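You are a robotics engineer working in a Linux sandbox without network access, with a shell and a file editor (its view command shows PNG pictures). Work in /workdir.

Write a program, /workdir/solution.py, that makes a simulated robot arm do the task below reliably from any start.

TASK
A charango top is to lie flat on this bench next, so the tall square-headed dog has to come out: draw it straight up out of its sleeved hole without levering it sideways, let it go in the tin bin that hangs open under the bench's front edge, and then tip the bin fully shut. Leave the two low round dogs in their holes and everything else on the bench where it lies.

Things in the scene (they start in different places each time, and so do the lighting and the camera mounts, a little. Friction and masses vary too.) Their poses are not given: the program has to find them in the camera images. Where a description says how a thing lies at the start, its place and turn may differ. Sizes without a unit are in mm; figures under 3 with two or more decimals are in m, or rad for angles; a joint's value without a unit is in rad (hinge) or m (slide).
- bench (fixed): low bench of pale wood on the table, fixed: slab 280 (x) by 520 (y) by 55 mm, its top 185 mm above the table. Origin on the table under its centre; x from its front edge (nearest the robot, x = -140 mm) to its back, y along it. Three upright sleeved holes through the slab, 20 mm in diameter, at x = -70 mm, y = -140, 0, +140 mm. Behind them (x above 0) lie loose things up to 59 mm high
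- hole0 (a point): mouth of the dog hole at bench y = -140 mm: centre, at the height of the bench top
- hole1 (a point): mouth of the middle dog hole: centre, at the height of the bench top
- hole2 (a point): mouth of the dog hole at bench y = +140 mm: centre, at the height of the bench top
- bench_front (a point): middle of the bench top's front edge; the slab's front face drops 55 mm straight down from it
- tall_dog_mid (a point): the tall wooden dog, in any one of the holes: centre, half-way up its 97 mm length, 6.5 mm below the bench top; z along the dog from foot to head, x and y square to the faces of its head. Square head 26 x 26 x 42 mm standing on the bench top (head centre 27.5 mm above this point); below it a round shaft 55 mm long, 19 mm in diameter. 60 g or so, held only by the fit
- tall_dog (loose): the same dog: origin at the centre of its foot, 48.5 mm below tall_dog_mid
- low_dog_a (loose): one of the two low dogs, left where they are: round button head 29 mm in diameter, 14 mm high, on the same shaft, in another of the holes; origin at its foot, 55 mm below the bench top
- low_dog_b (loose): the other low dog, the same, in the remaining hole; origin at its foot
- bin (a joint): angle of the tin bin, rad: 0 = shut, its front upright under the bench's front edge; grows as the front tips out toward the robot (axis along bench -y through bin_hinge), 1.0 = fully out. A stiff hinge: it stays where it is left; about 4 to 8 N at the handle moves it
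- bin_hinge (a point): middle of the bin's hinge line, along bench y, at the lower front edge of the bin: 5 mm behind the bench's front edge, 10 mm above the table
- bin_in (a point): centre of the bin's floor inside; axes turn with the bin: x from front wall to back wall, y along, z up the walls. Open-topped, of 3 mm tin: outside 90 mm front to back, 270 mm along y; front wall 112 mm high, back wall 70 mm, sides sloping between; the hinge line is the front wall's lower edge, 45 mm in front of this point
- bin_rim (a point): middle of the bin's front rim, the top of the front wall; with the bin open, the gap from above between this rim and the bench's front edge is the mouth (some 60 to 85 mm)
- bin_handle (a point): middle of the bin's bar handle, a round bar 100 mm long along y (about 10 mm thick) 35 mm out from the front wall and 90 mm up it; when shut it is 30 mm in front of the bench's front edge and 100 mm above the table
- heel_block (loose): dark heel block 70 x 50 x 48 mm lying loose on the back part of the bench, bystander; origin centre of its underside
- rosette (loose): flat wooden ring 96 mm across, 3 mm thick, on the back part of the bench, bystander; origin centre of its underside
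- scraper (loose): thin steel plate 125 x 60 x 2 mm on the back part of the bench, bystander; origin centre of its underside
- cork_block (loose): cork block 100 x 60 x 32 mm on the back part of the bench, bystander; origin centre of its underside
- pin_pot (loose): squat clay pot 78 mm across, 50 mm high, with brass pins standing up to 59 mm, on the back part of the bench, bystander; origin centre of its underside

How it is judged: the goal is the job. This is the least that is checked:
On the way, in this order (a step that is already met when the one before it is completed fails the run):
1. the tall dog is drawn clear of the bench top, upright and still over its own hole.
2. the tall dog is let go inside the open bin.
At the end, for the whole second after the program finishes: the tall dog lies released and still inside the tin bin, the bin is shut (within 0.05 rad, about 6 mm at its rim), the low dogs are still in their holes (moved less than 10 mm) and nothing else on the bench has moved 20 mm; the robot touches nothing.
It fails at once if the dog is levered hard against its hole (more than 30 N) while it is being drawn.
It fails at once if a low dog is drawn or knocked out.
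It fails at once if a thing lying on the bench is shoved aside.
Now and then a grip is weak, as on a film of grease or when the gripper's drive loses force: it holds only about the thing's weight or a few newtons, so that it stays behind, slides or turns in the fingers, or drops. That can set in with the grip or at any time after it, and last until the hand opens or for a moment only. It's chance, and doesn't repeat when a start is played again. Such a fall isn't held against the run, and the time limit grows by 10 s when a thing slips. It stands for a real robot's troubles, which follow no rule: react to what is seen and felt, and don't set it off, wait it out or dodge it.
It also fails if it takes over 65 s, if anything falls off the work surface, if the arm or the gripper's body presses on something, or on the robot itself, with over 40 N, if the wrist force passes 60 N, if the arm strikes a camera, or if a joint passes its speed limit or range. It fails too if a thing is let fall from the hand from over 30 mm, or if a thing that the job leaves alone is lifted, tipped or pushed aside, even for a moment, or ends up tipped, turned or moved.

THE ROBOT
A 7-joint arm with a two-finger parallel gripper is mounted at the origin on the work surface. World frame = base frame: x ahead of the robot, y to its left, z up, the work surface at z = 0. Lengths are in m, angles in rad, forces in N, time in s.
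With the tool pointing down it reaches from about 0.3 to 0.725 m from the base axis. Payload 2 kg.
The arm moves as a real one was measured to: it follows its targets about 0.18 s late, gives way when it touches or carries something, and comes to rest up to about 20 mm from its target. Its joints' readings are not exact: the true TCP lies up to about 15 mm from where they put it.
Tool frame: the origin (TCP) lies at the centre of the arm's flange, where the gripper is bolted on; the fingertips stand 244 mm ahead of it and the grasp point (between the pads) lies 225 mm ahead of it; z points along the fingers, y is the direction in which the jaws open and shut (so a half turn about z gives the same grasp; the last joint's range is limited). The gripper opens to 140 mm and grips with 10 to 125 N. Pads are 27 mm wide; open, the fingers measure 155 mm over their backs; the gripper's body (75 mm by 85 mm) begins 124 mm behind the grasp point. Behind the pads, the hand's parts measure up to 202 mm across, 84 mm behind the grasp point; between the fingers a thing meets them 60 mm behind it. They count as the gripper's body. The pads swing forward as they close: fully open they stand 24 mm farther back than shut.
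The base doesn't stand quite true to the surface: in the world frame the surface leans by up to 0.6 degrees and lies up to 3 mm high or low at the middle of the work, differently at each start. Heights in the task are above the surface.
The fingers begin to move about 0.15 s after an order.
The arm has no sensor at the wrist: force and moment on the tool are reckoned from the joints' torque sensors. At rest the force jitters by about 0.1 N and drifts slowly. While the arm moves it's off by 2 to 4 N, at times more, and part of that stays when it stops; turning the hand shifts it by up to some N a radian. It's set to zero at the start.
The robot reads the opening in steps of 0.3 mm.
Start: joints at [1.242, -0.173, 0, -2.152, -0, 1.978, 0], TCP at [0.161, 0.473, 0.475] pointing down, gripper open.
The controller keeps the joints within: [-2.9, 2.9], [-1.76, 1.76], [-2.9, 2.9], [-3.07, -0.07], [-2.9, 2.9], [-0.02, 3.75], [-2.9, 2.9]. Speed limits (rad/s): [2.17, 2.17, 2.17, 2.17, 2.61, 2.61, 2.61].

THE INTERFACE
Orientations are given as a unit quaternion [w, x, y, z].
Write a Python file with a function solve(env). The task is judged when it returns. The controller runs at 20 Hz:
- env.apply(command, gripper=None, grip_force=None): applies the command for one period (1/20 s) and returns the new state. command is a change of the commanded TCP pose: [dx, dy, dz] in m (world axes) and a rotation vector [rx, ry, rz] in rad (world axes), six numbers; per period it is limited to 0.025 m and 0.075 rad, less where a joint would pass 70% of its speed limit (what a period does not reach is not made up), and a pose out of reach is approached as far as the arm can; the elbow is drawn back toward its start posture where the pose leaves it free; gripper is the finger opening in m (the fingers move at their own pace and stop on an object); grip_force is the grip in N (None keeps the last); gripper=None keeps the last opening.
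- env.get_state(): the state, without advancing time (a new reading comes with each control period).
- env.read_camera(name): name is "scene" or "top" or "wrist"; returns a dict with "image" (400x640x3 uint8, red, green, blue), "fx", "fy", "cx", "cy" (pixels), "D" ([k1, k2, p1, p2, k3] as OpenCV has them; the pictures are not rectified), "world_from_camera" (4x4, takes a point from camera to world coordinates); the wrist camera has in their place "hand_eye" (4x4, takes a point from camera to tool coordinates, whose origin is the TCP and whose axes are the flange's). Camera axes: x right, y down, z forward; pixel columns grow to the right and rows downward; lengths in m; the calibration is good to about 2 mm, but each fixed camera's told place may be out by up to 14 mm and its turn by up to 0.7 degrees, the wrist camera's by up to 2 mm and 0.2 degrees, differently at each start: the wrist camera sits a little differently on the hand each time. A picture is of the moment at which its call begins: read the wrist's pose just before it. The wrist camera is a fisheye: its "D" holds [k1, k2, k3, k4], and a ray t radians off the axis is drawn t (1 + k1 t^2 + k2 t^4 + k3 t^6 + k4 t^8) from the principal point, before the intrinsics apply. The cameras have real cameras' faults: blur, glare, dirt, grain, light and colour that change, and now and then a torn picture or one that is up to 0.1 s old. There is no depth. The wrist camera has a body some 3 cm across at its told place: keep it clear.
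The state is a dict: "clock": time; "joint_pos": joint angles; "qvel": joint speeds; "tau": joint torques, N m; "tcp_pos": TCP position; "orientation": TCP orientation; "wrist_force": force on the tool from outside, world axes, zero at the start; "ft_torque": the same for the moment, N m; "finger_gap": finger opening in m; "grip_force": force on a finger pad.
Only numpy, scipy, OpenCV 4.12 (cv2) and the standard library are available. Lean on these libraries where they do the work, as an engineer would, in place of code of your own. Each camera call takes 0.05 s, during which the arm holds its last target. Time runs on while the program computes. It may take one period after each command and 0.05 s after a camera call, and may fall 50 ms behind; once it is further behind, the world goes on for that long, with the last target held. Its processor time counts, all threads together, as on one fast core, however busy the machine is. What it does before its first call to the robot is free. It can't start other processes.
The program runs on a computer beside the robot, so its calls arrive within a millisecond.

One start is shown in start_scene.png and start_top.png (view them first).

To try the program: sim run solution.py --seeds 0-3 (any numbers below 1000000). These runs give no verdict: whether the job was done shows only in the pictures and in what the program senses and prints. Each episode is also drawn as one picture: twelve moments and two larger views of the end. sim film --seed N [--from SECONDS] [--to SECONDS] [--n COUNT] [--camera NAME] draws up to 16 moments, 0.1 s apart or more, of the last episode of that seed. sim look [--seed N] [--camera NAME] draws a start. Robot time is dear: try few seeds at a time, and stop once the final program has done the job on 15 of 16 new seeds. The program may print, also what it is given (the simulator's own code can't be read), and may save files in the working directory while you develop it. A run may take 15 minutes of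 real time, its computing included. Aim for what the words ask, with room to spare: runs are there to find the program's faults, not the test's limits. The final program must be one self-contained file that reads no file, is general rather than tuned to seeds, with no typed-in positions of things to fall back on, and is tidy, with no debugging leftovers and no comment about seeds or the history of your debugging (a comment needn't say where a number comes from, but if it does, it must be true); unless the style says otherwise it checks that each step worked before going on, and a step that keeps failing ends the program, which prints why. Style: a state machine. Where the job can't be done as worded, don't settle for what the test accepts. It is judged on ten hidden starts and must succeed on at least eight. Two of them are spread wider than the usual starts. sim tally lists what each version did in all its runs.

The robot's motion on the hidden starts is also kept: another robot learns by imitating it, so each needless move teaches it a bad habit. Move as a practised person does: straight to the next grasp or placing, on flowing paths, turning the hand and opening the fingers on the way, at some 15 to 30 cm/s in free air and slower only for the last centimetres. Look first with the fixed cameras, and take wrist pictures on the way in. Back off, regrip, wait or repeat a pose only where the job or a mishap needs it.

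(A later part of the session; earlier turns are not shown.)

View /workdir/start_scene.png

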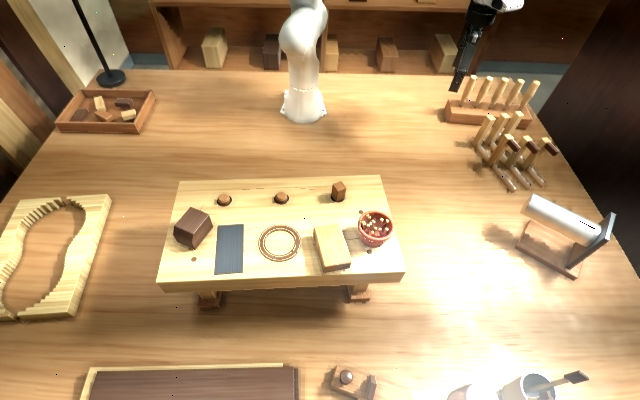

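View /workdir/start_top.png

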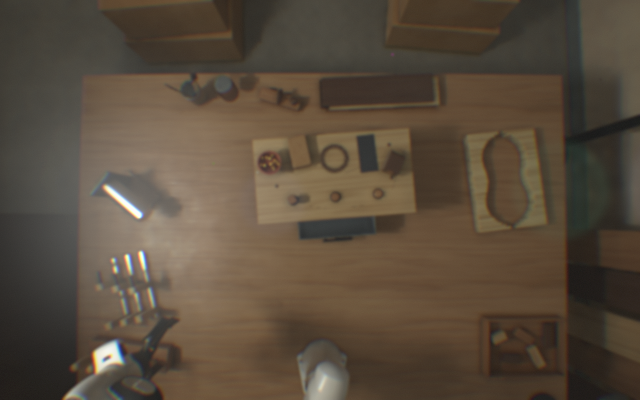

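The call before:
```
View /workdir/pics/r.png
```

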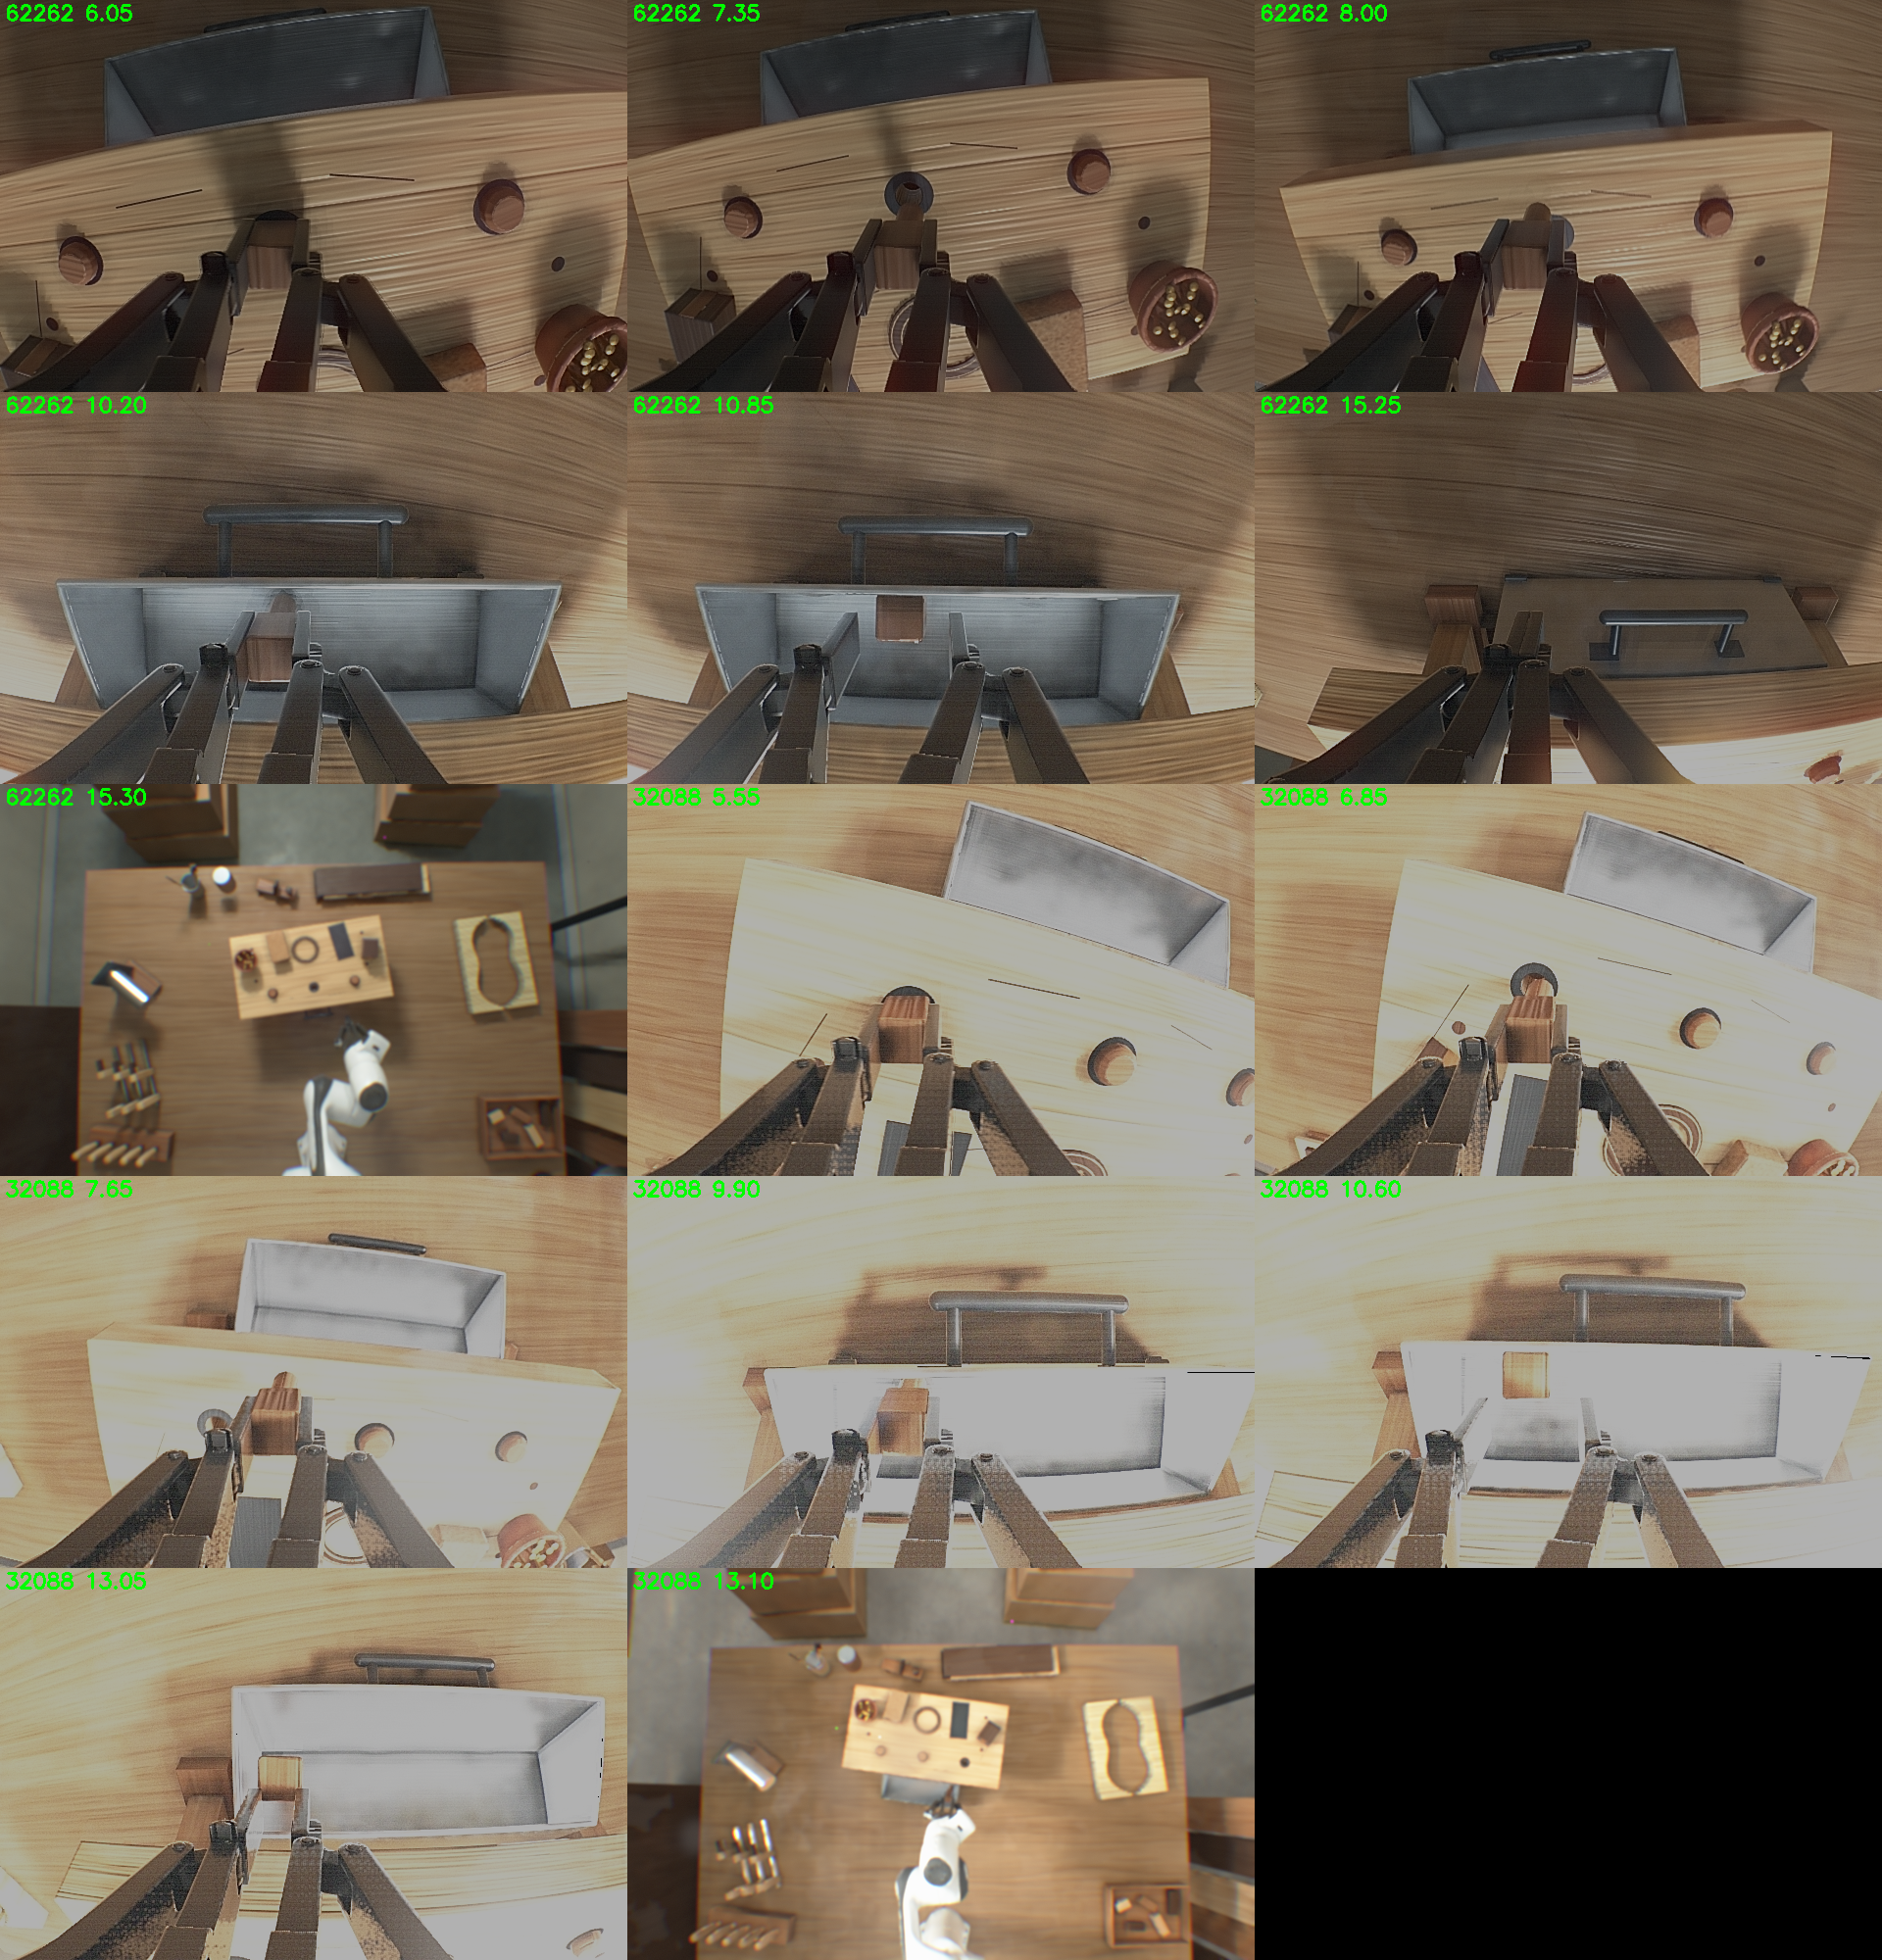

